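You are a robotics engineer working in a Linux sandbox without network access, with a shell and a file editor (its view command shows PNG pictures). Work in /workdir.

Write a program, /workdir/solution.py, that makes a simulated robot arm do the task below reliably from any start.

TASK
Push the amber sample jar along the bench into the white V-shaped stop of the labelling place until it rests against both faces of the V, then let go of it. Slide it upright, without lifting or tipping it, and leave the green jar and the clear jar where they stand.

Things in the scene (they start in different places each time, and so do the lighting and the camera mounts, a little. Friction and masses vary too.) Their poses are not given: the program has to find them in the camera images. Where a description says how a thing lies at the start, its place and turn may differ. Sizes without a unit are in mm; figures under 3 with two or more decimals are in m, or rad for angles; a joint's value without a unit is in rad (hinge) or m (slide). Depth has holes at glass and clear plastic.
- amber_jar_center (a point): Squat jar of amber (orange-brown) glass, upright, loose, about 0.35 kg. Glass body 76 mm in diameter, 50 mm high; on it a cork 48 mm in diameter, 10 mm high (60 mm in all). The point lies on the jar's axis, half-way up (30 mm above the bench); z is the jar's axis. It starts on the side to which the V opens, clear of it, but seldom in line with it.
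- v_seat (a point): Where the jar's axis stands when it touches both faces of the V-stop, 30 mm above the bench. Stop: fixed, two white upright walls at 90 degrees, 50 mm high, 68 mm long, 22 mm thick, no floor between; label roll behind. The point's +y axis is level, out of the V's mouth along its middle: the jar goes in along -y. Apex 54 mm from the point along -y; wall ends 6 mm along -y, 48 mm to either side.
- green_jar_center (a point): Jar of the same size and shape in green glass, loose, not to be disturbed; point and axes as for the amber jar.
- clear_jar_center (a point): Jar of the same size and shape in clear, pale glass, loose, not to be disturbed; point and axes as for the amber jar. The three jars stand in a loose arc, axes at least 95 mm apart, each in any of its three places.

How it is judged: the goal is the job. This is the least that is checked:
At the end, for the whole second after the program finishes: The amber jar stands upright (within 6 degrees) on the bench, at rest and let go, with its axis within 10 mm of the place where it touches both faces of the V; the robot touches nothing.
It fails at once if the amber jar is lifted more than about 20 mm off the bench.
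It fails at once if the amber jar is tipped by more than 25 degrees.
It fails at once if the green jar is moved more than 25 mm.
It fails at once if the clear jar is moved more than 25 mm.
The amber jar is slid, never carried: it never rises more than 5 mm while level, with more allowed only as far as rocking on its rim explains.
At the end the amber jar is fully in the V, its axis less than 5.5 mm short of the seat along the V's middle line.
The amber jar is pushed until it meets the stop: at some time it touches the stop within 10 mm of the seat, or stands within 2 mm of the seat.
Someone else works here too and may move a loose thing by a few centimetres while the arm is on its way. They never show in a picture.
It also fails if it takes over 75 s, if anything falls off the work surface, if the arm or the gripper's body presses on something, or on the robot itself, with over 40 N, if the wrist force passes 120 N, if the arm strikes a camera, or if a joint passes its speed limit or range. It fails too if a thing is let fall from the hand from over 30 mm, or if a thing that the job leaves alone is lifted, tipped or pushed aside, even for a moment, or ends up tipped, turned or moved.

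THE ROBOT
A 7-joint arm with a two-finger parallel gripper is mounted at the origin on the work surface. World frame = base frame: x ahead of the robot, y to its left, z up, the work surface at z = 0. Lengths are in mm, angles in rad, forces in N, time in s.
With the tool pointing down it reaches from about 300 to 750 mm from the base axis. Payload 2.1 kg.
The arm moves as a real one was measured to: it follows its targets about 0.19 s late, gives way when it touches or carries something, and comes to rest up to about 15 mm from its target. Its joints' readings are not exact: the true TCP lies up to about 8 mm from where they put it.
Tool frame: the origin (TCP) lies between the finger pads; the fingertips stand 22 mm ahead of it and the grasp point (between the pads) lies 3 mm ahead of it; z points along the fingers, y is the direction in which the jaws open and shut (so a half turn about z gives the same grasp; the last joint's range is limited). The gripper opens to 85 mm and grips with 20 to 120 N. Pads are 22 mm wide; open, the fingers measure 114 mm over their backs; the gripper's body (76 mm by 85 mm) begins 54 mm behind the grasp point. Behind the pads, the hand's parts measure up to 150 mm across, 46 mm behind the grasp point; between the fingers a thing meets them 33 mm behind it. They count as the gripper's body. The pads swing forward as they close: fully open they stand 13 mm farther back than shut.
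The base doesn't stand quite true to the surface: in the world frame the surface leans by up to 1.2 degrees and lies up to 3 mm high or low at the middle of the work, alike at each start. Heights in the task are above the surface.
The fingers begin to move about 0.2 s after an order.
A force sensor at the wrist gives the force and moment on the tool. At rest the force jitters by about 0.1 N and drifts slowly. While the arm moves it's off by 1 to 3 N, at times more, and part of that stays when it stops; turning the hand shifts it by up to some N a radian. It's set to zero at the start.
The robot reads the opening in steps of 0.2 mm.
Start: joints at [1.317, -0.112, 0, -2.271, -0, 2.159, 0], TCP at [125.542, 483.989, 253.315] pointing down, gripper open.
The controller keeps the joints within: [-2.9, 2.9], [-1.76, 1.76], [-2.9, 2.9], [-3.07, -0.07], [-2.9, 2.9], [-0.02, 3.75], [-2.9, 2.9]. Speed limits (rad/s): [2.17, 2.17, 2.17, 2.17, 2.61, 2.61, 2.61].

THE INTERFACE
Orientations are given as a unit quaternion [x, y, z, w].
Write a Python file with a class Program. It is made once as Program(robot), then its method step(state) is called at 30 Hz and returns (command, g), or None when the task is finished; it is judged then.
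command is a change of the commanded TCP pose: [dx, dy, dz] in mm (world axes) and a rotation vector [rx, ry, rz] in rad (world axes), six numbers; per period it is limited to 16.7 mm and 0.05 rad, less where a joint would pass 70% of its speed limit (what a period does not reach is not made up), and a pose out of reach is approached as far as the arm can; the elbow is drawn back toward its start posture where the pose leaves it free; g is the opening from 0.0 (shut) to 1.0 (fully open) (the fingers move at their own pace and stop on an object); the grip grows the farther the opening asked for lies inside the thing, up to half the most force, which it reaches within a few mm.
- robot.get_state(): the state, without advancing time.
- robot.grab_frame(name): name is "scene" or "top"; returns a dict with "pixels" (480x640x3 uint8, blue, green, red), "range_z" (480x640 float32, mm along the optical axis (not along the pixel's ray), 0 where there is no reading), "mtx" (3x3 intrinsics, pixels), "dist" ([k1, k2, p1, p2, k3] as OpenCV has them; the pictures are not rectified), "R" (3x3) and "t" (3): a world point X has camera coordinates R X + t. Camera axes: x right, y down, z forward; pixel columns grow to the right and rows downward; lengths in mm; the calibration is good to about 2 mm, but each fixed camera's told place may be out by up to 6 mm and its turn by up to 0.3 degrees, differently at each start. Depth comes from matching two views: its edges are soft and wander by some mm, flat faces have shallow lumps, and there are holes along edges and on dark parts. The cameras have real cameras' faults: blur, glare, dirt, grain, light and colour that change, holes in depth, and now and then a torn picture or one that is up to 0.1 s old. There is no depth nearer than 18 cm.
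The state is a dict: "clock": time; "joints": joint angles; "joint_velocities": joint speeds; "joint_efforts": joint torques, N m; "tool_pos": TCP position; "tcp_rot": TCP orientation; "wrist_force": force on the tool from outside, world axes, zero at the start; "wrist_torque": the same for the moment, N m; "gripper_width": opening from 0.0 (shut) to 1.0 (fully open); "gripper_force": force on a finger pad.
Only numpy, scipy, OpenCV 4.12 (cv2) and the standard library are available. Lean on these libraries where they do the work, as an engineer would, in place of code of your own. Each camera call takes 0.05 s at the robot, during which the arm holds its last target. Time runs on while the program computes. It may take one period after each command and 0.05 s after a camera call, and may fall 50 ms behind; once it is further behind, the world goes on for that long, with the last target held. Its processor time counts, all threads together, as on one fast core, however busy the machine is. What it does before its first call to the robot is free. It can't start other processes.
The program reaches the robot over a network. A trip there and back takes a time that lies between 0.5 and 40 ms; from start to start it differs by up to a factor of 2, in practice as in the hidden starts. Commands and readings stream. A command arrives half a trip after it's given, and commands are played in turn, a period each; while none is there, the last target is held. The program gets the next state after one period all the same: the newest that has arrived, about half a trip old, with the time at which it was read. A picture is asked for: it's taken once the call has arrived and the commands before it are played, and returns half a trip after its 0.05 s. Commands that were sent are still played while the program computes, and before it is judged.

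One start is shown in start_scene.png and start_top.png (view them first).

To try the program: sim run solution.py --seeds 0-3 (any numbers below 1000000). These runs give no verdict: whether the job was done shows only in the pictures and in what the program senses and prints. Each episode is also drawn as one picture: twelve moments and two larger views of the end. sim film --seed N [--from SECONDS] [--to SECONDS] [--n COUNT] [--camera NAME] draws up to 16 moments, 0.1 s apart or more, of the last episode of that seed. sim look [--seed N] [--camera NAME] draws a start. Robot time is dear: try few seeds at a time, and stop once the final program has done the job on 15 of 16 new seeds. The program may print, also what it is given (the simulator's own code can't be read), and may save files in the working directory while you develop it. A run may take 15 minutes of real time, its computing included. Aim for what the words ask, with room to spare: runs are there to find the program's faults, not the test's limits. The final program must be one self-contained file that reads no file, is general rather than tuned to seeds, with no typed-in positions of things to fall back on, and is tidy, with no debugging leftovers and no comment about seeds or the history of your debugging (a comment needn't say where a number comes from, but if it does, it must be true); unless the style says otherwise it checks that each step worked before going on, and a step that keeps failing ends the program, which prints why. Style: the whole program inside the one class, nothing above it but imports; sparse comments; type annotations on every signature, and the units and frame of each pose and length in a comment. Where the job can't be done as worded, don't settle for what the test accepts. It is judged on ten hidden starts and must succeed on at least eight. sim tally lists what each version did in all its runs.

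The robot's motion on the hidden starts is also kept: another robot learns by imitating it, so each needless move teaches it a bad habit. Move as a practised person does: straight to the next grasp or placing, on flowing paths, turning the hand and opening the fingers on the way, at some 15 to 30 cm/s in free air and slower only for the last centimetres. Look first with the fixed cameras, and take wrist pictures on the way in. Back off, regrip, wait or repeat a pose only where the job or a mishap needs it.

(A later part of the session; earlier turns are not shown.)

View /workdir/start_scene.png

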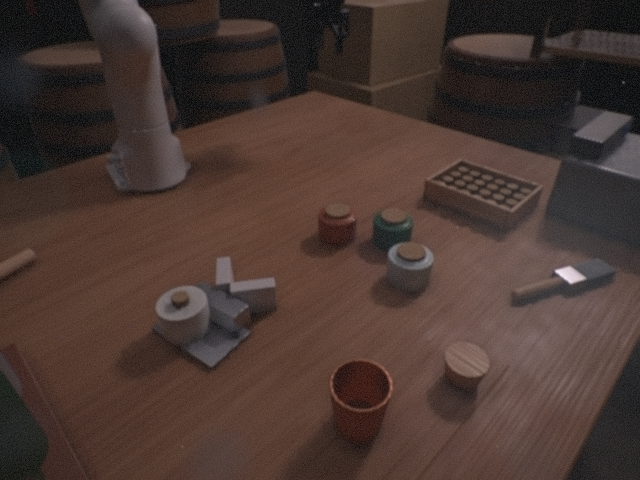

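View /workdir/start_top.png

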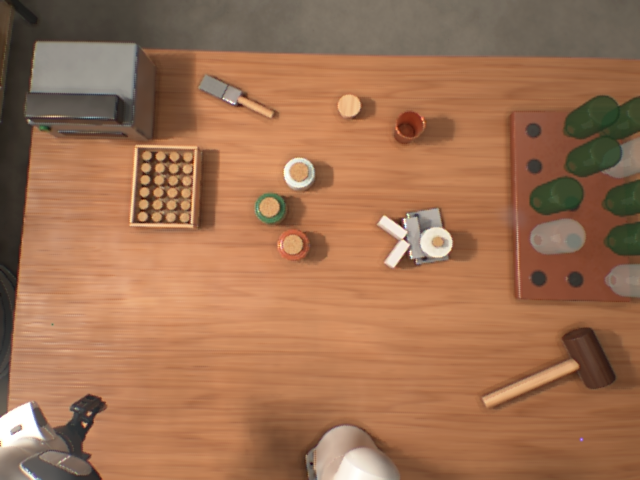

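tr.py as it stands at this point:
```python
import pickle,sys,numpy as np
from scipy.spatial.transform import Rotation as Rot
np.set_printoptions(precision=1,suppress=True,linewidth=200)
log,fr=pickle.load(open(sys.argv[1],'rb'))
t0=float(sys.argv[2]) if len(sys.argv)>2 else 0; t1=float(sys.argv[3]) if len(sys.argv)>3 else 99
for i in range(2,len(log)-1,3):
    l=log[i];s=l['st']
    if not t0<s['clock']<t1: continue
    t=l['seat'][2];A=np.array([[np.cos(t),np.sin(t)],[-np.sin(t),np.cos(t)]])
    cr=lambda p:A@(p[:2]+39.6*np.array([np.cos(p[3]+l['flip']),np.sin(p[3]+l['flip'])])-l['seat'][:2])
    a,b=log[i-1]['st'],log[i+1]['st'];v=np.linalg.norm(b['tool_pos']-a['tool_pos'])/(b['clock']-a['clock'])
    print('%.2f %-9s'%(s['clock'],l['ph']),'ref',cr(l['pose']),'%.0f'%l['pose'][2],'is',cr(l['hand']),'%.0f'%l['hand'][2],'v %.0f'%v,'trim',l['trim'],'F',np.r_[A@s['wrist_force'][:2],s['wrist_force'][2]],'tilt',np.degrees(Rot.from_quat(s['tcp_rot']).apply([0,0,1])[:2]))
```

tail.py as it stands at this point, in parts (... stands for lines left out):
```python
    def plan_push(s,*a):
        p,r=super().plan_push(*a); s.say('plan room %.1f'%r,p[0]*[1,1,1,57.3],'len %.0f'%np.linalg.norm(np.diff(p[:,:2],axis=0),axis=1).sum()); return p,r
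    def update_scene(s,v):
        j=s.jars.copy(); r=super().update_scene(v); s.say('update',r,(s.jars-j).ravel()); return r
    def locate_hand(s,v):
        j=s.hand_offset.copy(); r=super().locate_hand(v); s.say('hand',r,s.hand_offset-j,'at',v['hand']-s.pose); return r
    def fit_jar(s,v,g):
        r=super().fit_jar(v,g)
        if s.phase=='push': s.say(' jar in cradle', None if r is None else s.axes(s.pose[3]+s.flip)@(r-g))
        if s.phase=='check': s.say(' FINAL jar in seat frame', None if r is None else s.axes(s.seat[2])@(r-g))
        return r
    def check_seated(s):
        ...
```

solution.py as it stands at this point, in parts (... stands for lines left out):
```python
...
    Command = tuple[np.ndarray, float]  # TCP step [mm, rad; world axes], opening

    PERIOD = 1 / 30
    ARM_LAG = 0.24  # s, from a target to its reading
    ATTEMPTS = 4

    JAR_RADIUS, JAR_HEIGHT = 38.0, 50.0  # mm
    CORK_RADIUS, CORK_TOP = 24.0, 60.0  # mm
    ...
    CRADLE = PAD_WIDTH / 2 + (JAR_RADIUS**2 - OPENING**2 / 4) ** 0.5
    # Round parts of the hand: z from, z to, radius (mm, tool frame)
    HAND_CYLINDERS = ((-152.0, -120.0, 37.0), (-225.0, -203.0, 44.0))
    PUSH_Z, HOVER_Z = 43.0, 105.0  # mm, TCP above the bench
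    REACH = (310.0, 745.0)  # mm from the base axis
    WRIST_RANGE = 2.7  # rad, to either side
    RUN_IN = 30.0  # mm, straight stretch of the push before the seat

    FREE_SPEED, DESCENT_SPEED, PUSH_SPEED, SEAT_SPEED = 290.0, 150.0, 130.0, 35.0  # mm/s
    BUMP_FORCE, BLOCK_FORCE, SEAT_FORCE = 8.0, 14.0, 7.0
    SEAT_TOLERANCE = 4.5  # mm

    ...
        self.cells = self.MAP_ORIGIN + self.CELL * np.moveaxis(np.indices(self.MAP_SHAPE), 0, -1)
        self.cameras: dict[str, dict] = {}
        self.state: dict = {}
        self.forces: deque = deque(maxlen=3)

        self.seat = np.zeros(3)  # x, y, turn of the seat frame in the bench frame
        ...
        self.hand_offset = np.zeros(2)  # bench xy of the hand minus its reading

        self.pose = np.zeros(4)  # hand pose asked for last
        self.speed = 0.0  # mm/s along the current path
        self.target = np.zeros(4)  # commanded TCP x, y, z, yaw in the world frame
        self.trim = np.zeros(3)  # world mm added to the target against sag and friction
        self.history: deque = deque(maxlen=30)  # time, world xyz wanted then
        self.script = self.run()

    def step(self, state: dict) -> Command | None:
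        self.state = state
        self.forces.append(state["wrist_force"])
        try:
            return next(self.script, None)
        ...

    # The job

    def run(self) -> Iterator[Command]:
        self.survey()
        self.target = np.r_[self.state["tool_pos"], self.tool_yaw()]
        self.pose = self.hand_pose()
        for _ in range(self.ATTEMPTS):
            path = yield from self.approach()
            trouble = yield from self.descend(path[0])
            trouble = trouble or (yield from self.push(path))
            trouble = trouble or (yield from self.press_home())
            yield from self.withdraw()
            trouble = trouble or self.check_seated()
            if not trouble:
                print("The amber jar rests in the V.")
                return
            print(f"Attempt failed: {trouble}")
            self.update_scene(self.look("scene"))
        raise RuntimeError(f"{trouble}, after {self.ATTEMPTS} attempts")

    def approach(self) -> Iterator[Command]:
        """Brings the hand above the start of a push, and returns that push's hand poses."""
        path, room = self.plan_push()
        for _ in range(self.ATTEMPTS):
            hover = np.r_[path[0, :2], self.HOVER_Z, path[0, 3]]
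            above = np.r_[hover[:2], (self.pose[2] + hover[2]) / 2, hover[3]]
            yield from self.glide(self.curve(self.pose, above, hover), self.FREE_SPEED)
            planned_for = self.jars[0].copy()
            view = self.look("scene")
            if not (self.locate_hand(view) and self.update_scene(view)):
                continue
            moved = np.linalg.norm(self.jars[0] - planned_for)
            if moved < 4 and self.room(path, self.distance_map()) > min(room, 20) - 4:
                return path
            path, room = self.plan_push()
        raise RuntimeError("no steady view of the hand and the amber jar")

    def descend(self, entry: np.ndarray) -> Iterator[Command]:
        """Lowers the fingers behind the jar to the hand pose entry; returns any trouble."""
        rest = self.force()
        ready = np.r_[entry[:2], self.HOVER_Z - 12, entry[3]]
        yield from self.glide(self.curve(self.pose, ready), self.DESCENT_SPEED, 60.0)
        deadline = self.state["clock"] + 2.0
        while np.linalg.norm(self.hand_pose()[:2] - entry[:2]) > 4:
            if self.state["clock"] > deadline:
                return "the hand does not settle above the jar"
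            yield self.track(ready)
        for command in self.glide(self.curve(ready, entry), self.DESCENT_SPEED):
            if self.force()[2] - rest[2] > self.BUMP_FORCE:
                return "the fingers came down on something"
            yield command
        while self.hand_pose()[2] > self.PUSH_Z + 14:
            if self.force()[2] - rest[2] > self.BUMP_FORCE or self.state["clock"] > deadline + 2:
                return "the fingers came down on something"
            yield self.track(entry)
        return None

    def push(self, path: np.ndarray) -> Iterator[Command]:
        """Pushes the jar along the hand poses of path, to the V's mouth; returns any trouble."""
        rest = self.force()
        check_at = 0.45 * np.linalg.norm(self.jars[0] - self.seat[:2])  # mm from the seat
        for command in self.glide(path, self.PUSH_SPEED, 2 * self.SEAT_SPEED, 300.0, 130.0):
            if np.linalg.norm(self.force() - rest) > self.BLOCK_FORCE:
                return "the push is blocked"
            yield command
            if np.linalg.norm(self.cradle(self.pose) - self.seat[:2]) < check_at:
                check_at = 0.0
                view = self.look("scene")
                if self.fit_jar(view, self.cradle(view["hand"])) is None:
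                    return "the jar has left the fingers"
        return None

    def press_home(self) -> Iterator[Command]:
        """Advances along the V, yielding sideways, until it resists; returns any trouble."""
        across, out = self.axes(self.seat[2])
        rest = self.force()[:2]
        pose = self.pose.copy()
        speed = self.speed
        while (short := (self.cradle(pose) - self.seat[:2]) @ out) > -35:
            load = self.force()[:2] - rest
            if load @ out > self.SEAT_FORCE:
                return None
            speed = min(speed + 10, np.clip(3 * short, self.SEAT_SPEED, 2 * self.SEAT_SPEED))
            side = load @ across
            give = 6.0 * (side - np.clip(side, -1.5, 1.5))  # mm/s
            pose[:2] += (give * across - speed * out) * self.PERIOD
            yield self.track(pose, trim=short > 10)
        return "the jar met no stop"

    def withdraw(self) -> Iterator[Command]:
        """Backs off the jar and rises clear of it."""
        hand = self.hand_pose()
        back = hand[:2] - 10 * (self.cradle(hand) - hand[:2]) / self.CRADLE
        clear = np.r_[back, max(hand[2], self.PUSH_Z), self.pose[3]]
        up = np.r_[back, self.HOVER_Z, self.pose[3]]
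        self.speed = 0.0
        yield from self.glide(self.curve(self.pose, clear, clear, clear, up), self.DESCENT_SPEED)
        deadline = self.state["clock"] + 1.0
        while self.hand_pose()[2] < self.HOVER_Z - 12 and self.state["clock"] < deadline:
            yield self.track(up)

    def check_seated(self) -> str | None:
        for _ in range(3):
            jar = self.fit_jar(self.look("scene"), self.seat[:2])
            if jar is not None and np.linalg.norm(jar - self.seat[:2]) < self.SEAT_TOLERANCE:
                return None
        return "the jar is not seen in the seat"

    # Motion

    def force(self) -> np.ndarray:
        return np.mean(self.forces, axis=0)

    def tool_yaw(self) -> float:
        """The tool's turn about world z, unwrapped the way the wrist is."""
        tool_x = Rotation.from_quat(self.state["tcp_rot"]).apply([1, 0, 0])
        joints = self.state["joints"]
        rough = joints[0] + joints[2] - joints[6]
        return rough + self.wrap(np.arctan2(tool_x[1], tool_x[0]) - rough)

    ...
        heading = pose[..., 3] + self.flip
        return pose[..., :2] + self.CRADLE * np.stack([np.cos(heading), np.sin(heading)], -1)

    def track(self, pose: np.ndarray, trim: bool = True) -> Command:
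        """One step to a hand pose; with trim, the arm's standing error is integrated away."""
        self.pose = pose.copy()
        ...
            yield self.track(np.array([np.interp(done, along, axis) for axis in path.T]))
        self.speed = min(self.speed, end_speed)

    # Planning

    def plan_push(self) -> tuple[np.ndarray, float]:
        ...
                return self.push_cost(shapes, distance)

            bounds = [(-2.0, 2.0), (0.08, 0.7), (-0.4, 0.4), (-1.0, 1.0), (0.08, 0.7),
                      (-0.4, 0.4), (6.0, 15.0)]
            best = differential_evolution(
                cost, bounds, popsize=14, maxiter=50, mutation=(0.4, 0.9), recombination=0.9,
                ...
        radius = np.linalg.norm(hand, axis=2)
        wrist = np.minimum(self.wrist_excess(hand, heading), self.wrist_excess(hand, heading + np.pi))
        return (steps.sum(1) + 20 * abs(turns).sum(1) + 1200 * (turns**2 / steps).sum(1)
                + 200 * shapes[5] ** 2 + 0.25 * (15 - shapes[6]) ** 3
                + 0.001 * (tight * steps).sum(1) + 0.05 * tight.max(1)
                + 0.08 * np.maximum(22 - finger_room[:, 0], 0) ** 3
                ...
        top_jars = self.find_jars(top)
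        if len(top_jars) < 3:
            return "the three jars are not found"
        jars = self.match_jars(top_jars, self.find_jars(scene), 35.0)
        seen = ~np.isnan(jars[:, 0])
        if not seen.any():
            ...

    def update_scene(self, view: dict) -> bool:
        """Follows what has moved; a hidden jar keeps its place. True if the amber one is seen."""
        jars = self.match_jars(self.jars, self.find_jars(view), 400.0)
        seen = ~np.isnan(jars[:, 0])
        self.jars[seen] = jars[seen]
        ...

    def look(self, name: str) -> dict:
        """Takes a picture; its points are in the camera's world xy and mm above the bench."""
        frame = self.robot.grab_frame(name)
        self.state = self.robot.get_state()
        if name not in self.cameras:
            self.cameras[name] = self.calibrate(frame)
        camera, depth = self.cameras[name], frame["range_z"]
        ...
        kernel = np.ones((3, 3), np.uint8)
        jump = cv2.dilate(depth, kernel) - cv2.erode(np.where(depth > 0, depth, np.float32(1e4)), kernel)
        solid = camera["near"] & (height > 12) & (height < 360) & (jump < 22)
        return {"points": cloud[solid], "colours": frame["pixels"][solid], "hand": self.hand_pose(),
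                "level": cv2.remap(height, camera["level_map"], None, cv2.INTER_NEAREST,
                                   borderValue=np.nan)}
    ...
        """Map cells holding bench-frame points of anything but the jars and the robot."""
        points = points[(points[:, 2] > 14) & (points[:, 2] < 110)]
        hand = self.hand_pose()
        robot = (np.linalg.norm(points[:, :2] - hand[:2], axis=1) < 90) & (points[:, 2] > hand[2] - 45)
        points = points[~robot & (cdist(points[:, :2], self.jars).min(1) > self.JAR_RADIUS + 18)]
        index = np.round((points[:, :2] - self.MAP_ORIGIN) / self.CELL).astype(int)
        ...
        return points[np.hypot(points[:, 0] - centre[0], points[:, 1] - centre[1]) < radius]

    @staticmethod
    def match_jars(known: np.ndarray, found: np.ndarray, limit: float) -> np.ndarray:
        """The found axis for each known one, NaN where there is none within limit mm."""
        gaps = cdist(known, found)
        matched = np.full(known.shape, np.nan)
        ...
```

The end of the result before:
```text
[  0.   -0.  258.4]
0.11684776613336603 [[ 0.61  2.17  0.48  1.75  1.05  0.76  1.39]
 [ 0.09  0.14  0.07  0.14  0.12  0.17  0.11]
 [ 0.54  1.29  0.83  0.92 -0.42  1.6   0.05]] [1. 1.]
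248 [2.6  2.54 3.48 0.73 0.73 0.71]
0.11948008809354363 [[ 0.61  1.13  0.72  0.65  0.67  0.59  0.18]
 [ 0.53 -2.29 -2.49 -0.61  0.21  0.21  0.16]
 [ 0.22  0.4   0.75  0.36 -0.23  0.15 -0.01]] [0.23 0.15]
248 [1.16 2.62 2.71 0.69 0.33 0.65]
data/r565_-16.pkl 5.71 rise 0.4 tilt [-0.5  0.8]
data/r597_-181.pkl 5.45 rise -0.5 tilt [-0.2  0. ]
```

```bash
cd /workdir; python3 - <<'E'
s=open('solution.py').read()
def rep(a,b):
    global s
    assert s.count(a)==1,a
    s=s.replace(a,b)
def between(a,b,new):
    global s
    i=s.index(a); j=s.index(b,i); s=s[:i]+new+s[j:]
between('    def run(self)','    def check_seated','''    def run(self) -> Iterator[Command]:
        self.survey()
        self.target = np.r_[self.state["tool_pos"], self.tool_yaw()]
        self.pose = self.hand_pose()
        for _ in range(self.ATTEMPTS):
            path = yield from self.approach()
            if trouble := (yield from self.descend(path[0])):
                yield from self.withdraw(0.0)
            elif trouble := (yield from self.push(path)):
                yield from self.withdraw(10.0)
            else:
                trouble = yield from self.press_home()
                yield from self.withdraw(20.0)
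                trouble = trouble or self.check_seated()
            if not trouble:
                print("The amber jar rests in the V.")
                return
            print(f"Attempt failed: {trouble}")
            self.update_scene(self.look("scene"))
        raise RuntimeError(f"{trouble}, after {self.ATTEMPTS} attempts")

    def approach(self) -> Iterator[Command]:
        """Brings the hand above the start of a push, and returns that push's hand poses."""
        path, room = self.plan_push()
        for _ in range(self.ATTEMPTS):
            hover = np.r_[path[0, :2], self.HOVER_Z, path[0, 3]]
            drop = [0, 0, self.pose[2] - hover[2], 0] * np.array([[0.7], [0.5], [0.25]])
            yield from self.glide(self.curve(self.pose, *(hover + drop), hover), self.FREE_SPEED)
            yield from self.hold(self.hand_is_steady, 0.6)
            planned_for = self.jars[0].copy()
            view = self.look("scene")
            if not (self.locate_hand(view) and self.update_scene(view)):
                continue
            moved = np.linalg.norm(self.jars[0] - planned_for)
            if moved < 4 and self.room(path, self.distance_map()) > min(room, 20) - 4:
                return path
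            path, room = self.plan_push()
        raise RuntimeError("no steady view of the hand and the amber jar")

    def descend(self, entry: np.ndarray) -> Iterator[Command]:
        """Lowers the fingers behind the jar to the hand pose entry; returns any trouble."""
        def lined_up() -> bool:
            return np.linalg.norm(self.hand_pose()[:2] - entry[:2]) < 6

        def bumped() -> bool:
            return self.force()[2] - rest[2] > self.BUMP_FORCE

        def down() -> bool:
            return bumped() or self.hand_pose()[2] < self.PUSH_Z + 16

        rest = self.force()
        yield from self.glide(self.curve(self.pose, np.r_[entry[:2], self.HOVER_Z - 10, entry[3]]),
                              self.DESCENT_SPEED, 0.6 * self.DESCENT_SPEED)
        if not (yield from self.hold(lined_up, 2.0)):
            return "the hand does not settle above the jar"
        for command in self.glide(self.curve(self.pose, entry), self.DESCENT_SPEED):
            if bumped():
                break
            yield command
        if not (yield from self.hold(down, 0.6)) or bumped():
            return "the fingers came down on something"
        return None

    def push(self, path: np.ndarray) -> Iterator[Command]:
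        """Pushes the jar along the hand poses of path, to the V's mouth; returns any trouble."""
        rest = self.force()
        check_at = len(path) * 0.4
        for command in self.glide(path, self.PUSH_SPEED, 1.5 * self.SEAT_SPEED, 300.0, 120.0):
            if np.linalg.norm(self.force() - rest) > self.BLOCK_FORCE:
                return "the push is blocked"
            yield command
            self.jars[0] = self.cradle(self.hand_pose())
            index = np.linalg.norm(path[:, :2] - self.pose[:2], axis=1).argmin()
            if index > check_at and np.linalg.norm(self.hand_pose()[:2] - path[0, :2]) > 45:
                check_at = np.inf
                view = self.look("scene")
                seen = self.update_scene(view)
                if seen and np.linalg.norm(self.jars[0] - self.cradle(view["hand"])) > 22:
                    return "the jar has left the fingers"
                if self.room(path[index:], self.distance_map()) < 2:
                    return "the way is no longer free"
        return None

    def press_home(self) -> Iterator[Command]:
        """Advances along the V, yielding sideways, until it is held; returns any trouble."""
        across, out = self.axes(self.seat[2])
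        rest = self.force()[:2]
        pose = self.pose.copy()
        while (short := (self.cradle(pose) - self.seat[:2]) @ out) > -50:
            self.jars[0] = self.cradle(self.hand_pose())
            load = self.force()[:2] - rest
            if load @ out > (self.SEAT_FORCE if self.hand_is_steady() else self.BLOCK_FORCE):
                return None
            self.speed = min(self.speed + 10, np.clip(4 * short, self.SEAT_SPEED, 1.5 * self.SEAT_SPEED))
            side = load @ across
            give = 6.0 * (side - np.clip(side, -1.5, 1.5))  # mm/s
            pose[:2] += (give * across - self.speed * out) * self.PERIOD
            yield self.track(pose, trim=short > 10)
        return "the jar met no stop"

    def withdraw(self, gap: float) -> Iterator[Command]:
        """Backs gap mm off the jar, so that the pads do not drag on it, and rises clear."""
        def risen() -> bool:
            return self.hand_pose()[2] > self.HOVER_Z - 15

        hand = self.hand_pose()
        back = hand[:2] - gap * (self.cradle(hand) - hand[:2]) / self.CRADLE
        clear = np.r_[back, max(hand[2], self.PUSH_Z), self.pose[3]]
        up = np.r_[back, self.HOVER_Z, self.pose[3]]
        self.pose[:2] += self.trim
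        self.trim, self.speed = np.zeros(2), 0.0
        yield from self.glide(self.curve(self.pose, *[clear] * 5, up), self.DESCENT_SPEED, trim=False)
        if not (yield from self.hold(risen, 1.5, trim=False)):
            raise RuntimeError("the hand does not come clear of the jar")

''')
between('    def track(self','    # Planning','''    def hand_is_steady(self) -> bool:
        """Whether the hand has all but stopped moving across the bench."""
        first, last = self.readings[0], self.state
        moved = np.linalg.norm(last["tool_pos"][:2] - first["tool_pos"][:2])
        return moved <= self.STEADY_SPEED * (last["clock"] - first["clock"])

    def track(self, pose: np.ndarray, trim: bool = True) -> Command:
        """One step to a hand pose; with trim, the arm's standing error is integrated away."""
        self.pose = pose.copy()
        xy = pose[:2] - self.hand_offset
        self.history.append(np.r_[self.state["clock"], xy])
        if trim:
            times, *track = np.array(self.history).T
            then = self.state["clock"] - self.ARM_LAG + np.array([-0.1, 0.0, 0.1])
            before, due, after = np.array([np.interp(then, times, axis) for axis in track]).T
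            error = (before + due + after) / 3 - self.state["tool_pos"][:2]
            # In fast motion, above all along it, the error is mostly lag, which is left alone.
            velocity = (after - before) / 0.2
            error -= velocity * (error @ velocity) / (velocity @ velocity + 40.0**2)
            gain = 2.5 / (1 + (np.linalg.norm(velocity) / 160) ** 4)
            self.trim = np.clip(self.trim + gain * self.PERIOD * error, -18, 18)
        change = np.r_[xy + self.trim, pose[2] + self.bench @ np.r_[xy, 1], pose[3]] - self.target
        change /= max(1.0, np.linalg.norm(change[:3]) / 15, abs(change[3]) / 0.048)
        self.target += change
        return np.r_[change[:3], 0, 0, change[3]], self.OPENING / self.FULL_OPENING

    def glide(self, path: np.ndarray, speed: float, end_speed: float = 0.0, accel: float = 700.0,
              turn_length: float = 220.0, trim: bool = True) -> Iterator[Command]:
        """Follows hand poses with ramped speed (mm/s, mm/s^2); a radian counts turn_length mm."""
        steps = np.linalg.norm(np.diff(path, axis=0) * [1, 1, 1, turn_length], axis=1)
        along = np.r_[0, np.cumsum(steps)]
        done = 0.0
        while done < along[-1]:
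            braking = np.sqrt(end_speed**2 + 2 * accel * (along[-1] - done))
            self.speed = min(self.speed + accel * self.PERIOD, speed, braking)
            done += self.speed * self.PERIOD
            yield self.track(np.array([np.interp(done, along, axis) for axis in path.T]), trim)
        self.speed = min(self.speed, end_speed)

    def hold(self, ready: Callable[[], bool], limit: float, trim: bool = True) -> Iterator[Command]:
        """Lets the arm catch up with its target until ready; returns False after limit seconds."""
        deadline = self.state["clock"] + limit
        while not ready():
            if self.state["clock"] > deadline:
                return False
            self.speed = 0.0
            yield self.track(self.pose, trim)
        return True

''')
rep('self.forces: deque = deque(maxlen=3)','self.readings: deque = deque(maxlen=3)  # the latest states')
rep('self.forces.append(state["wrist_force"])','self.readings.append(state)')
rep('np.mean(self.forces, axis=0)','np.mean([state["wrist_force"] for state in self.readings], axis=0)')
rep('self.trim = np.zeros(3)  # world mm added to the target against sag and friction','self.trim = np.zeros(2)  # world xy added to the target against joint friction')
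rep('world xyz wanted then','world xy wanted then')
rep('''        self.speed = 0.0  # mm/s''','''        self.flip = 0.0  # the fingers' pushing direction less the hand's yaw
        self.speed = 0.0  # mm/s''')
rep('''290.0, 150.0, 130.0, 35.0  # mm/s
''','''290.0, 160.0, 130.0, 50.0  # mm/s
    STEADY_SPEED = 25.0  # mm/s
''')
rep('8.0, 14.0, 7.0','7.0, 14.0, 6.0')
rep('43.0, 105.0','43.0, 110.0')
rep('''    ARM_LAG = 0.24  # s, from a target to its reading
''','''    ARM_LAG = 0.24  # s, from a target to its reading
    PICTURE_AGE = 0.05  # s, when a camera call returns
''')
rep('''        frame = self.robot.grab_frame(name)
        self.state = self.robot.get_state()
''','''        then, before = self.state["clock"], self.hand_pose()
        frame = self.robot.grab_frame(name)
        self.state = self.robot.get_state()
        share = self.PICTURE_AGE / max(self.state["clock"] - then, self.PICTURE_AGE)
        hand = share * before + (1 - share) * self.hand_pose()
''')
rep('"hand": self.hand_pose(),','"hand": hand,')
rep('self.find_jars(view), 400.0)','self.find_jars(view), [300.0, 80.0, 80.0])')
rep('self.find_jars(scene), 35.0)','self.find_jars(scene), [35.0] * 3)')
rep('found: np.ndarray, limit: float)','found: np.ndarray, limits: list[float])')
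rep('within limit mm','within its limit (mm)')
rep('< limit:\n                matched','< limits[row]:\n                matched')
rep('axis=1) < 90) & (points[:, 2] > hand[2] - 45)','axis=1) < 100) & (points[:, 2] > hand[2] - 55)')
rep('(6.0, 15.0)]','(8.0, 17.0)]')
rep('0.25 * (15 - shapes[6]) ** 3','0.2 * (17 - shapes[6]) ** 3')
open('solution.py','w').write(s)
t=open('tail.py').read()
t=t.replace("        if s.phase=='push': s.say(' jar in cradle', None if r is None else s.axes(s.pose[3]+s.flip)@(r-g))\n","")
t=t.replace("s.say('update',r,(s.jars-j).ravel()); return r","s.say('update',r,(s.jars-j).ravel(),'in cradle',s.axes(s.pose[3]+s.flip)@(s.jars[0]-s.cradle(v['hand']))); return r")
open('tail.py','w').write(t)
E
cat solution.py tail.py > dev.py; sim run dev.py --seeds 14,31,34,11; python3 tr.py $(ls -t data/r*.pkl | head -1)
```

```text
seed 14: ran (10.62 s, 0.1 s of it while the program computed)
  peaks (forces smoothed over 0.04 s; joint_speed as a share of its limit): {'wrist_N': 8.81, 'joint_speed': 0.43}
  printed:
    0.11 layout None [624.  -22.1  21.1] [662.9 249.3 467.1 109.2 673.6 104. ] [-1.4 -1.5]
    0.11 plan room 17.6 [681.6 300.6  43.   70.1] len 308
    2.87 hand True [-6.3  4.9] at [ -0.4 -12.5  12.9  -0. ]
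    2.87 update True [-0.6 -0.6 -0.4  0.2  0.   0. ] in cradle [6.3 3.8]
    2.87 approach done  F [ 0.8 -0.7 -0.7] cradle in seat [131.2 254. ] z 113.8
    3.97 descend done  F [ 0.3  0.6 -0. ] cradle in seat [143.7 251. ] z 55.1
    5.53 update True [-1.8  1.   0.8  0.5  0.6  0.2] in cradle [-2.1 -1.6]
    7.20 push done  F [-0.4  0.2 -1. ] cradle in seat [-9.  44.2] z 41.0
    8.30 press_home done  F [-4.   5.6  1.4] cradle in seat [-0.8 -4.7] z 43.3
    9.27 withdraw done  F [0.1 0.1 0.6] cradle in seat [ 8.9 13. ] z 96.7
    9.32  FINAL jar in seat frame [-0.5 -0.1]
    The amber jar rests in the V.
    9.32 end
    /workdir/data/r624_-22.pkl
seed 31: ran (14.43 s, 0.22 s of it while the program computed)
  peaks (forces smoothed over 0.04 s; joint_speed as a share of its limit): {'wrist_N': 11.23, 'joint_speed': 0.39}; upsets: ['amber_jar was moved 18 mm at 2.4 s']
  printed:
    0.11 layout None [ 636.1 -106.6    8.4] [570.1 107.3 444.4 126.7 536.2 211.9] [-5.7 -1.5]
    0.11 plan room 16.6 [515.7 116.5  43.   -9.7] len 228
    3.06 hand True [-1.7  1. ] at [-4.8 -6.1 12.8  0. ]
    3.06 update True [ 0.1 18.4 -0.9 -0.7  0.   0. ] in cradle [18.1 24.1]
    3.06 plan room 15.7 [519.2 109.9  43.   17.2] len 261
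    3.98 hand True [0.8 1. ] at [-0.6  0.9 -2.1 -0.1]
    3.98 update True [ 0.6  0.3  0.8  0.4  0.2 -0.3] in cradle [13.8  1.5]
    3.98 approach done  F [ 0.2 -0.4 -0.1] cradle in seat [-43.  236.9] z 107.8
    4.65 descend done  F [ 0.  -0.7 -0.6] cradle in seat [-44.8 236. ] z 59.0
    6.95 update True [-2.7  2.2  0.7 -0.1  0.   0. ] in cradle [-3.9 -2.4]
    8.02 push done  F [0.2 2.5 5.8] cradle in seat [ 8.1 46.5] z 45.4
    9.12 press_home done  F [-0.5  8.5  3.5] cradle in seat [-4.4  1.4] z 45.7
    10.12 withdraw done  F [-0.6 -0.7  0.8] cradle in seat [ 5.1 21.8] z 95.5
    10.18  FINAL jar in seat frame [-4.   6.5]
    10.23  FINAL jar in seat frame [-3.9  6.2]
    10.28  FINAL jar in seat frame [-3.7  6.2]
    Attempt failed: the jar is not seen in the seat
    10.34 update True [-0.2  4.8  0.   0.   0.1  0.4] in cradle [15.8 -8.4]
    10.34 plan room 55.1 [623.8 -50.   43.  -81.6] len 1
    10.50 hand True [0.5 1.3] at [ 4.4  3.6 -2.9  0. ]
    10.50 update True [-0.1 -0.1  0.   0.   0.3  0.4] in cradle [16.2 -6. ]
    10.50 approach done  F [-0.5 -1.  -0.3] cradle in seat [ 1.9 23.4] z 106.4
    11.17 descend done  F [-0.9 -0.7 -0.1] cradle in seat [-12.   19.5] z 58.1
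    11.27 push done  F [-0.8 -1.1 -1.2] cradle in seat [-13.  20.] z 45.0
    12.10 press_home done  F [-0.2  5.4  0.8] cradle in seat [ 0.9 -1.6] z 44.5
    13.07 withdraw done  F [-0.7 -1.3  0.7] cradle in seat [ 9.2 19.2] z 96.6
    13.13  FINAL jar in seat frame [0.7 1.1]
    The amber jar rests in the V.
    13.13 end
    /workdir/data/r636_-107.pkl
seed 34: ran (11.04 s, 0.11 s of it while the program computed)
  peaks (forces smoothed over 0.04 s; joint_speed as a share of its limit): {'wrist_N': 9.7, 'joint_speed': 0.3}
  printed:
    0.11 layout None [544.2 -89.2   1.6] [449.  234.7 684.4 155.6 483.2 124.8] [1.1 1.2]
    0.11 plan room 19.6 [394.1 243.4  43.   -9. ] len 414
    2.53 hand True [-5.1 -3.3] at [ 3.3 -2.7 19.5  0. ]
    2.53 update True [ 0.5 -0.6  0.   0.1 -0.5 -0.2] in cradle [17.4  4.9]
    2.53 approach done  F [ 0.7 -0.1 -0.4] cradle in seat [-108.8  321.1] z 120.9
    3.50 descend done  F [-0.  -0.2 -0.1] cradle in seat [-103.   329.7] z 57.6
    5.76 update True [-2.8  2.3 -0.5  0.2  0.9  0.1] in cradle [-3.4 -2.6]
    7.69 push done  F [0.4 1.3 2.5] cradle in seat [-0.6 39.8] z 40.3
    8.72 press_home done  F [ 2.8  7.9 -0.3] cradle in seat [-3.7 -1.1] z 40.8
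    9.69 withdraw done  F [0.5 0.3 0.9] cradle in seat [ 5.3 20.6] z 95.6
    9.74  FINAL jar in seat frame [-1.9  2.8]
    The amber jar rests in the V.
    9.74 end
    /workdir/data/r544_-89.pkl
seed 11: ran (9.42 s, 0.15 s of it while the program computed)
  peaks (forces smoothed over 0.04 s; joint_speed as a share of its limit): {'wrist_N': 8.67, 'joint_speed': 0.33}
  printed:
    0.11 layout None [ 641.8 -134.3  -20.1] [670.5  69.5 541.  225.2 425.  138.7] [ 0.3 -0.3]
    0.11 plan room 38.2 [674.4 124.9  43.   86. ] len 194
    3.17 hand True [-9.2  1.8] at [ 0.8 -7.6 10.2 -0. ]
    3.17 update True [-0.3 -0.2  1.7 -0.8 -0.6 -0.5] in cradle [9.7 8.1]
    3.17 approach done  F [ 0.8 -1.1 -0.6] cradle in seat [-62.7 208.4] z 112.4
    4.21 descend done  F [-0.4 -0.4 -0.8] cradle in seat [-48.3 216.2] z 54.2
    5.53 update True [-1.3  0.3  0.   0.  -0.3  0.2] in cradle [-1.2 -1.2]
    6.07 push done  F [0.3 0.8 0.6] cradle in seat [-2.2 46.7] z 38.7
    7.10 press_home done  F [3.4 6.2 0.1] cradle in seat [ 0.8 -2.3] z 38.8
    8.07 withdraw done  F [-0.3 -0.3  1. ] cradle in seat [ 5.9 21.8] z 96.9
    8.12  FINAL jar in seat frame [ 0. -1.]
    The amber jar rests in the V.
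    8.12 end
    /workdir/data/r642_-134.pkl
seed 11 drawn, picture: /workdir/pics/film_15_11.png
seed 14 drawn, picture: /workdir/pics/film_15_14.png
seed 31 drawn, picture: /workdir/pics/film_15_31.png
seed 34 drawn, picture: /workdir/pics/film_15_34.png
4 run
0.29 approach  ref [-406.3  691. ] 259 is [-409.2  694.3] 259 v 0 trim [ 0.1 -0.1] F [ 0. -0. -0.] tilt [-0.  -0.1]
0.39 approach  ref [-399.   682.8] 258 is [-409.1  694.2] 259 v 5 trim [ 0.3 -0.3] F [-0.2  0.2  0.2] tilt [-0.  -0.1]
0.49 approach  ref [-387.5  669.6] 257 is [-407.8  692.9] 258 v 42 trim [ 0.6 -0.5] F [-0.7  0.4  0.3] tilt [-0.1 -0.2]
0.59 approach  ref [-371.6  651.4] 255 is [-401.9  688. ] 256 v 105 trim [ 0.5 -0.7] F [-0.9  1.2 -0. ] tilt [-0.2 -0.4]
0.69 approach  ref [-353.9  630.7] 252 is [-390.8  677.7] 253 v 175 trim [ 0.3 -1. ] F [-0.6  0.7  0.3] tilt [-0.4 -0.8]
0.79 approach  ref [-336.2  609.9] 250 is [-375.   661.6] 250 v 233 trim [ 0.2 -1.2] F [-0.6  0.5 -0.2] tilt [-0.7 -1.1]
0.89 approach  ref [-318.6  588.8] 248 is [-356.5  641.2] 248 v 264 trim [ 0.  -1.4] F [-0.6  0.2 -0.1] tilt [-1.  -1.3]
0.99 approach  ref [-301.2  567.7] 245 is [-337.5  618.9] 247 v 266 trim [-0.1 -1.5] F [0.3 0.5 1. ] tilt [-1.1 -1.3]
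1.09 approach  ref [-283.9  546.5] 243 is [-319.4  596.4] 245 v 257 trim [-0.2 -1.6] F [ 0.7 -0.7  0.6] tilt [-1.2 -1.2]
1.19 approach  ref [-266.8  525.1] 240 is [-302.4  574.3] 244 v 250 trim [-0.3 -1.7] F [ 0.1 -1.2  0.3] tilt [-1.2 -1.1]
1.29 approach  ref [-249.8  503.6] 238 is [-285.9  552.4] 241 v 246 trim [-0.4 -1.8] F [-0.7 -0.6 -0.4] tilt [-1.3 -1. ]
1.39 approach  ref [-233.   482.1] 235 is [-269.6  530.7] 239 v 246 trim [-0.4 -1.8] F [-0.2 -0.2 -0.9] tilt [-1.3 -0.9]
1.49 approach  ref [-216.3  460.5] 232 is [-253.2  509. ] 236 v 247 trim [-0.5 -1.8] F [ 0.4 -0.2 -0.4] tilt [-1.3 -0.8]
1.59 approach  ref [-199.9  438.8] 229 is [-236.9  487.1] 234 v 246 trim [-0.5 -1.8] F [-0.2 -1.2 -0.9] tilt [-1.3 -0.7]
1.69 approach  ref [-183.6  417. ] 225 is [-221.2  465. ] 232 v 244 trim [-0.4 -1.8] F [ 0.1 -0.9  0.6] tilt [-1.2 -0.5]
1.79 approach  ref [-167.5  395.3] 222 is [-206.2  442.8] 230 v 241 trim [-0.4 -1.7] F [ 0.2 -0.9  0.7] tilt [-1.2 -0.2]
1.89 approach  ref [-151.6  373.5] 218 is [-191.8  420.6] 228 v 238 trim [-0.3 -1.6] F [0.2 0.1 0.1] tilt [-1.1  0.1]
1.99 approach  ref [-135.9  351.8] 214 is [-178.2  398.2] 224 v 239 trim [-0.1 -1.5] F [-0.1 -0.7  0.3] tilt [-1.   0.3]
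2.09 approach  ref [-120.4  330.1] 209 is [-164.4  375.9] 220 v 242 trim [ 0.1 -1.2] F [ 0.6 -0.8 -0.1] tilt [-0.9  0.4]
2.19 approach  ref [-105.2  308.5] 203 is [-149.6  353.9] 216 v 247 trim [ 0.3 -0.9] F [-0.5 -0.8 -0.7] tilt [-0.7  0.3]
2.29 approach  ref [-90.3 287.1] 197 is [-134.3  331.8] 212 v 251 trim [ 0.6 -0.6] F [-0.1 -0.8 -0.3] tilt [-0.5  0.1]
2.39 approach  ref [-75.9 266.1] 188 is [-119.1  310.1] 207 v 244 trim [ 0.9 -0.3] F [ 0.5 -0.3  0.7] tilt [-0.3 -0.1]
2.49 approach  ref [-62.3 246.2] 176 is [-104.4  289.2] 201 v 240 trim [ 1.2 -0. ] F [-0.2 -0.4 -0.2] tilt [-0.2 -0.2]
2.59 approach  ref [-51.9 230.8] 156 is [-90. 269.] 194 v 240 trim [1.5 0.3] F [-0.5 -0.7 -0.1] tilt [-0.2 -0.1]
2.69 approach  ref [-48.9 226.4] 134 is [-76.3 250. ] 183 v 241 trim [1.8 0.7] F [ 0.7 -0.7  0.8] tilt [-0.2 -0. ]
2.79 approach  ref [-48.7 226.1] 118 is [-64.8 234.2] 167 v 242 trim [2.5 1.4] F [ 0.7 -2.   0.5] tilt [-0.1  0. ]
2.89 approach  ref [-48.7 226.1] 110 is [-58.4 224.3] 146 v 228 trim [3.9 2.9] F [ 0.5 -2.  -0.6] tilt [-0.2 -0.3]
2.99 approach  ref [-50.2 227.5] 110 is [-56.7 224.5] 115 v 117 trim [5.5 4.3] F [ 0.3 -1.5 -0.7] tilt [-0.5 -0.7]
3.26 approach  ref [-49.5 228.1] 110 is [-53.2 229.1] 105 v 24 trim [6.4 4.2] F [-0.4 -0.6 -0.7] tilt [-0.9 -1.1]
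3.36 approach  ref [-48.4 229.4] 110 is [-50.8 229.9] 107 v 29 trim [6.9 3.8] F [ 0.1 -1.1 -0.2] tilt [-0.7 -1. ]
3.46 approach  ref [-46.9 231.4] 110 is [-48.5 231. ] 108 v 18 trim [6.8 3.1] F [ 0.  -0.8  0.1] tilt [-0.5 -0.8]
3.56 approach  ref [-45.7 234. ] 110 is [-46.8 232.5] 108 v 14 trim [6.5 2.3] F [ 0.4 -0.9  0. ] tilt [-0.5 -0.6]
3.66 approach  ref [-45.1 235.9] 110 is [-45.5 234.1] 108 v 21 trim [6.1 1.5] F [ 0.  -0.7 -0.4] tilt [-0.5 -0.4]
3.76 approach  ref [-44.8 237.1] 110 is [-44.5 235.5] 108 v 26 trim [5.7 0.8] F [ 0.  0. -0.] tilt [-0.6 -0.1]
3.86 approach  ref [-44.8 237.4] 110 is [-44.  236.1] 108 v 27 trim [5.4 0.3] F [ 0.2 -0.3  0.3] tilt [-0.6  0.1]
4.02 descend   ref [-44.1 238. ] 108 is [-43.  236.9] 108 v 15 trim [5.2 0.1] F [ 0.4 -0.8  0.1] tilt [-0.7  0.2]
4.12 descend   ref [-44.8 237.4] 100 is [-43.2 237. ] 108 v 2 trim [5.1 0.1] F [ 0.2 -0.8  0. ] tilt [-0.7  0.2]
4.22 descend   ref [-44.8 237.4] 86 is [-43.4 237.8] 107 v 13 trim [4.9 0. ] F [-0.1 -0.7  0.3] tilt [-0.7  0.2]
4.32 descend   ref [-44.8 237.4] 70 is [-43.2 238.4] 104 v 54 trim [ 4.8 -0.3] F [ 0.1 -0.4  0.6] tilt [-0.7  0.2]
4.42 descend   ref [-44.8 237.4] 54 is [-42.9 238.2] 96 v 118 trim [ 4.4 -0.7] F [ 0.1 -1.   1.3] tilt [-0.6  0.1]
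4.52 descend   ref [-44.8 237.4] 44 is [-43.4 237.3] 81 v 163 trim [ 4.1 -0.9] F [ 0.6 -0.6  0.5] tilt [-0.5 -0.1]
4.62 descend   ref [-44.8 237.4] 43 is [-44.4 236.3] 64 v 167 trim [ 3.9 -0.9] F [-0.4 -0.8 -0.3] tilt [-0.6 -0.4]
4.72 push      ref [-42.8 237.7] 43 is [-45.9 235.4] 50 v 122 trim [ 4.  -0.5] F [ 0.5 -0.5 -1.2] tilt [-0.8 -0.6]
4.82 push      ref [-37.9 238.5] 43 is [-47.2 235.1] 41 v 48 trim [ 4.5 -0. ] F [-0.2 -0.5 -1.2] tilt [-1.  -0.7]
4.92 push      ref [-30.3 239.3] 43 is [-46.7 235.6] 40 v 28 trim [5.2 0.5] F [-0.3 -0.3 -0.5] tilt [-1.  -0.6]
5.02 push      ref [-22.7 237.1] 43 is [-41.9 237. ] 42 v 77 trim [5.5 0.8] F [-0.4  0.1 -0.7] tilt [-0.6 -0.4]
5.12 push      ref [-14.7 234.3] 43 is [-33.8 237.7] 45 v 91 trim [5.6 1. ] F [-0.1 -0.2 -0.2] tilt [ 0.1 -0.3]
5.22 push      ref [ -7.9 231.3] 43 is [-25.7 236.5] 46 v 64 trim [5.5 1.2] F [-1.2 -0.5 -0.7] tilt [ 0.5 -0.2]
5.32 push      ref [ -1.9 228.1] 43 is [-19.2 234.6] 46 v 65 trim [5.5 1.4] F [-2.7 -0.   2.1] tilt [ 0.5 -0.2]
5.42 push      ref [  3.1 224.9] 43 is [-12.6 232.4] 46 v 70 trim [5.6 1.5] F [-1.7 -0.3  1.3] tilt [ 0.5 -0.1]
5.52 push      ref [  7.5 221.5] 43 is [ -6.2 230. ] 46 v 67 trim [5.7 1.5] F [-1.6  0.3  1.4] tilt [0.5 0.1]
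5.62 push      ref [ 11.2 218.1] 43 is [ -0.5 227.2] 46 v 63 trim [5.9 1.4] F [-2.   0.9  2. ] tilt [0.4 0.2]
5.72 push      ref [ 14.5 214.5] 43 is [  4.6 224.3] 46 v 60 trim [6.  1.2] F [-1.6 -0.   1.9] tilt [0.4 0.2]
5.82 push      ref [ 17.3 210.8] 43 is [  8.8 221.3] 46 v 56 trim [6.2 0.9] F [-1.5  0.4  1.6] tilt [0.4 0.3]
5.92 push      ref [ 19.8 206.9] 43 is [ 12.6 218.1] 46 v 55 trim [6.3 0.5] F [-2.8  0.8  1.4] tilt [0.4 0.3]
6.02 push      ref [ 21.9 202.7] 43 is [ 15.9 214.5] 46 v 55 trim [6.4 0. ] F [-1.8  0.5  1.7] tilt [0.4 0.3]
6.12 push      ref [ 23.7 198.3] 43 is [ 18.9 210.6] 46 v 56 trim [ 6.5 -0.4] F [-1.4  1.2  1. ] tilt [0.5 0.3]
6.22 push      ref [ 25.3 193.4] 43 is [ 21.6 206.3] 47 v 57 trim [ 6.5 -0.8] F [-0.8  0.7  1.8] tilt [0.5 0.3]
6.32 push      ref [ 26.5 188. ] 43 is [ 23.9 201.6] 47 v 58 trim [ 6.4 -1.2] F [-1.4  0.9  1.7] tilt [0.5 0.4]
6.42 push      ref [ 27.3 181.9] 43 is [ 25.8 196.6] 47 v 61 trim [ 6.3 -1.5] F [-0.5  2.   1.9] tilt [0.5 0.4]
6.52 push      ref [ 27.6 175.1] 43 is [ 27.5 191. ] 47 v 64 trim [ 6.2 -1.8] F [-1.3  1.7  1.3] tilt [0.6 0.4]
6.62 push      ref [ 27.5 167.4] 43 is [ 28.7 184.9] 47 v 67 trim [ 5.9 -2. ] F [-1.5  1.4  2.1] tilt [0.6 0.3]
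6.72 push      ref [ 26.7 158.7] 43 is [ 29.4 178.4] 47 v 70 trim [ 5.7 -2.2] F [-0.8  1.7  1.7] tilt [0.7 0.3]
6.82 push      ref [ 25.3 149. ] 43 is [ 29.7 171.5] 47 v 75 trim [ 5.3 -2.5] F [-0.1  1.1  1.3] tilt [0.7 0.1]
6.98 push      ref [ 23.3 138.4] 43 is [ 29. 158.] 47 v 85 trim [ 4.9 -2.7] F [-0.8  1.6  2. ] tilt [ 0.8 -0.1]
7.08 push      ref [ 20.6 127.1] 43 is [ 28.2 149.8] 46 v 76 trim [ 4.4 -2.9] F [-0.1  1.7  1.5] tilt [ 0.8 -0.1]
7.18 push      ref [ 17.5 115.3] 43 is [ 26.8 142. ] 46 v 87 trim [ 3.9 -3.1] F [0.4 2.3 1.9] tilt [ 0.8 -0.1]
7.28 push      ref [ 14.1 103.1] 43 is [ 24.7 132.4] 46 v 107 trim [ 3.4 -3.2] F [-0.2  1.5  2.6] tilt [ 0.9 -0.2]
7.38 push      ref [10.6 90.6] 43 is [ 22.5 120.8] 46 v 126 trim [ 2.9 -3.3] F [-0.3  2.6  2.6] tilt [ 0.9 -0.2]
7.48 push      ref [ 7.2 78.1] 43 is [ 20.4 107.9] 46 v 135 trim [ 2.2 -3.3] F [-0.3  3.3  3.1] tilt [ 0.8 -0.2]
7.58 push      ref [ 4.3 65.7] 43 is [18.3 94.4] 46 v 135 trim [ 1.3 -3.2] F [0.5 1.9 3.1] tilt [ 0.8 -0.2]
7.68 push      ref [ 2.  54.1] 43 is [16.2 81.6] 46 v 122 trim [ 0.1 -3.1] F [-0.2  1.9  4.6] tilt [ 0.8 -0.2]
7.78 push      ref [ 0.6 43.6] 43 is [14.4 70.5] 45 v 107 trim [-1.3 -2.9] F [-0.1  3.   5.7] tilt [ 0.8 -0.1]
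7.88 push      ref [ 0.  35.2] 43 is [12.1 60. ] 45 v 110 trim [-2.9 -2.7] F [0.6 2.6 5.1] tilt [0.6 0. ]
7.98 push      ref [-0. 30.] 43 is [ 9.1 49.7] 45 v 110 trim [-4.5 -2.5] F [0.7 2.6 6.1] tilt [0.3 0.1]
8.08 press_home ref [-0.  22.5] 43 is [ 5.9 40.5] 45 v 97 trim [-5.7 -2.3] F [-0.1  1.8  5. ] tilt [0.  0.2]
8.18 press_home ref [ 0.  15.2] 43 is [ 2.8 32.9] 45 v 75 trim [-6.7 -2.4] F [0.1 1.6 4.6] tilt [-0.2  0.3]
8.28 press_home ref [-0.   9.7] 43 is [ 0.5 26.7] 45 v 61 trim [-7.1 -2.5] F [-0.4  2.1  4.3] tilt [-0.3  0.3]
8.38 press_home ref [-0.   4.7] 43 is [-0.8 21.2] 45 v 54 trim [-7.1 -2.5] F [-0.2  2.2  4.3] tilt [-0.3  0.4]
8.48 press_home ref [-0.  -0.3] 43 is [-1.9 16.3] 45 v 48 trim [-7.1 -2.5] F [-0.4  2.4  4.4] tilt [-0.3  0.4]
8.58 press_home ref [-0.  -5.3] 43 is [-2.9 11.8] 45 v 45 trim [-7.1 -2.5] F [-0.3  2.2  4.4] tilt [-0.3  0.4]
8.68 press_home ref [ -0.  -10.3] 43 is [-4.   7.5] 45 v 45 trim [-7.1 -2.5] F [-0.2  2.   4.3] tilt [-0.3  0.4]
8.78 press_home ref [ -0.  -15.3] 43 is [-5.1  3.1] 45 v 30 trim [-7.1 -2.5] F [0.5 3.  4.5] tilt [-0.4  0.4]
8.88 press_home ref [ -0.  -20.3] 43 is [-5.   2.5] 45 v 2 trim [-7.1 -2.5] F [0.1 6.  4.6] tilt [-0.3  0.7]
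8.98 press_home ref [ -0.  -25.3] 43 is [-4.9  2.2] 45 v 5 trim [-7.1 -2.5] F [-0.4  7.5  5. ] tilt [-0.3  1. ]
9.08 press_home ref [ -0.  -30.3] 43 is [-4.5  1.7] 46 v 8 trim [-7.1 -2.5] F [0.8 8.5 3.5] tilt [-0.2  1.2]
9.18 withdraw  ref [ -7.1 -27.1] 43 is [-4.1  0.9] 46 v 9 trim [0. 0.] F [2.5 9.9 1.5] tilt [-0.1  1.4]
9.28 withdraw  ref [ -6.3 -15.4] 44 is [-3.8  0.4] 46 v 2 trim [0. 0.] F [3.  9.3 1.4] tilt [-0.   1.6]
9.38 withdraw  ref [-5.2  0.5] 45 is [-3.6  0.8] 46 v 6 trim [0. 0.] F [1.4 5.8 2. ] tilt [-0.1  1.6]
9.48 withdraw  ref [-4.1 16.4] 46 is [-3.3  1.6] 46 v 11 trim [0. 0.] F [-0.4  1.1  1.8] tilt [-0.2  1.3]
9.58 withdraw  ref [-3.7 21.4] 58 is [-3.6  3.6] 45 v 45 trim [0. 0.] F [-1.  -1.7  0.1] tilt [-0.4  0.9]
9.68 withdraw  ref [-3.7 21.4] 74 is [-3.6 10.3] 44 v 81 trim [0. 0.] F [-1.2 -0.5 -1.1] tilt [-0.6  0.7]
9.78 withdraw  ref [-3.7 21.4] 90 is [-0.4 17.4] 47 v 95 trim [0. 0.] F [-1.1 -0.8 -1.3] tilt [-0.4  0.5]
9.88 withdraw  ref [-3.7 21.4] 104 is [ 3.1 20.8] 57 v 137 trim [0. 0.] F [-0.1 -0.2 -1.6] tilt [0.1 0.4]
9.98 withdraw  ref [-3.7 21.4] 110 is [ 4.4 21.3] 73 v 174 trim [0. 0.] F [-0.6 -0.8 -0.5] tilt [0.4 0.3]
10.08 withdraw  ref [-3.7 21.4] 110 is [ 5.  21.7] 90 v 161 trim [0. 0.] F [-1.  -1.3  0.6] tilt [0.5 0.4]
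10.41 approach  ref [-3.9 18.2] 110 is [ 2.9 22.2] 108 v 26 trim [-1.7 -0.5] F [-0.6 -0.8 -0.4] tilt [0.6 0.3]
10.57 descend   ref [-3.5 18.9] 105 is [ 0.8 22.7] 106 v 23 trim [-2.6 -1. ] F [-0.7 -0.7 -0.3] tilt [0.3 0.3]
10.67 descend   ref [-3.9 18.2] 96 is [-0.6 20.9] 105 v 27 trim [-3.3 -1.3] F [-0.6 -0.8 -0.2] tilt [0.2 0.3]
10.77 descend   ref [-3.9 18.2] 81 is [-3.3 19.4] 103 v 49 trim [-3.5 -1.5] F [-0.2 -0.7  0.4] tilt [-0.1  0.3]
10.87 descend   ref [-3.9 18.2] 65 is [-7.6 18.9] 98 v 78 trim [-2.8 -1.5] F [-1.1 -1.1  0.7] tilt [-0.6  0.3]
10.97 descend   ref [-3.9 18.2] 50 is [-10.3  18.9] 89 v 124 trim [-1.4 -1.4] F [-0.8 -0.8  0.6] tilt [-0.8  0.3]
11.07 descend   ref [-3.9 18.2] 43 is [-11.4  19.2] 74 v 160 trim [ 0.4 -1.4] F [-1.5 -1.   0.3] tilt [-0.9  0.3]
11.17 push      ref [-3.9 17.9] 43 is [-12.   19.5] 58 v 156 trim [ 2.4 -1.4] F [-1.1 -0.8 -0.1] tilt [-1.   0.2]
11.27 press_home ref [-3.9 15.9] 43 is [-13.  20.] 45 v 96 trim [ 4.7 -1.5] F [-1.3 -0.9 -1.3] tilt [-1.2  0.2]
11.37 press_home ref [-3.9 10.7] 43 is [-12.3  19.9] 39 v 29 trim [ 6.9 -1.6] F [-1.  -0.8 -0.7] tilt [-1.3  0.2]
11.47 press_home ref [-3.9  5.7] 43 is [-9.4 17.9] 40 v 54 trim [ 7.6 -1.7] F [-0.4 -0.7 -0.3] tilt [-1.1  0.2]
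11.57 press_home ref [-3.9  0.7] 43 is [-5.7 13.5] 42 v 67 trim [ 7.6 -1.7] F [-0.2 -0.7  0.1] tilt [-0.6  0.1]
11.67 press_home ref [-3.9 -4.3] 43 is [-3.7  7.8] 44 v 62 trim [ 7.6 -1.7] F [-0.3 -0.8 -0. ] tilt [-0.3 -0. ]
11.77 press_home ref [-3.9 -9.3] 43 is [-2.8  2.6] 45 v 33 trim [ 7.6 -1.7] F [ 1.6  2.  -1.4] tilt [-0.1 -0. ]
11.87 press_home ref [ -3.8 -14.3] 43 is [-1.2  1.5] 44 v 11 trim [ 7.6 -1.7] F [-1.2  3.1  2.2] tilt [0.  0.2]
11.97 press_home ref [ -3.8 -19.3] 43 is [-0.6  0.4] 44 v 15 trim [ 7.6 -1.7] F [-0.1  4.5  0.7] tilt [0.1 0.3]
12.07 press_home ref [ -3.8 -24.3] 43 is [ 0.5 -1. ] 45 v 21 trim [ 7.6 -1.7] F [0.7 5.4 0.7] tilt [0.2 0.4]
12.17 withdraw  ref [  3.2 -22.5] 43 is [ 1.8 -2.9] 45 v 14 trim [0. 0.] F [-0.6  8.8  1.7] tilt [0.4 0.5]
12.27 withdraw  ref [  2.8 -10.8] 44 is [ 1.9 -2.9] 44 v 3 trim [0. 0.] F [-0.2  6.7  1.1] tilt [0.2 0.7]
12.37 withdraw  ref [2.1 5.2] 44 is [ 2.  -2.4] 44 v 7 trim [0. 0.] F [-1.3  3.1  1.3] tilt [0.2 0.7]
12.47 withdraw  ref [ 1.6 18.3] 49 is [ 2.2 -1.5] 44 v 17 trim [0. 0.] F [-1.7 -0.8  0.7] tilt [0.2 0.7]
12.57 withdraw  ref [ 1.6 18.4] 65 is [2.3 2.5] 43 v 69 trim [0. 0.] F [-0.7 -1.3 -0.6] tilt [0.1 0.6]
12.67 withdraw  ref [ 1.6 18.4] 81 is [ 4.1 10.4] 44 v 85 trim [0. 0.] F [-0.7 -0.9 -1.3] tilt [0.  0.6]
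12.77 withdraw  ref [ 1.6 18.4] 97 is [ 7.  16.5] 50 v 107 trim [0. 0.] F [-0.4 -0.5 -1.1] tilt [0.3 0.5]
12.87 withdraw  ref [ 1.6 18.4] 108 is [ 8.5 18.9] 63 v 158 trim [0. 0.] F [-1.  -0.3 -1.5] tilt [0.4 0.5]
12.97 withdraw  ref [ 1.6 18.4] 110 is [ 9. 19.] 80 v 179 trim [0. 0.] F [-0.7 -1.   0. ] tilt [0.5 0.5]
```

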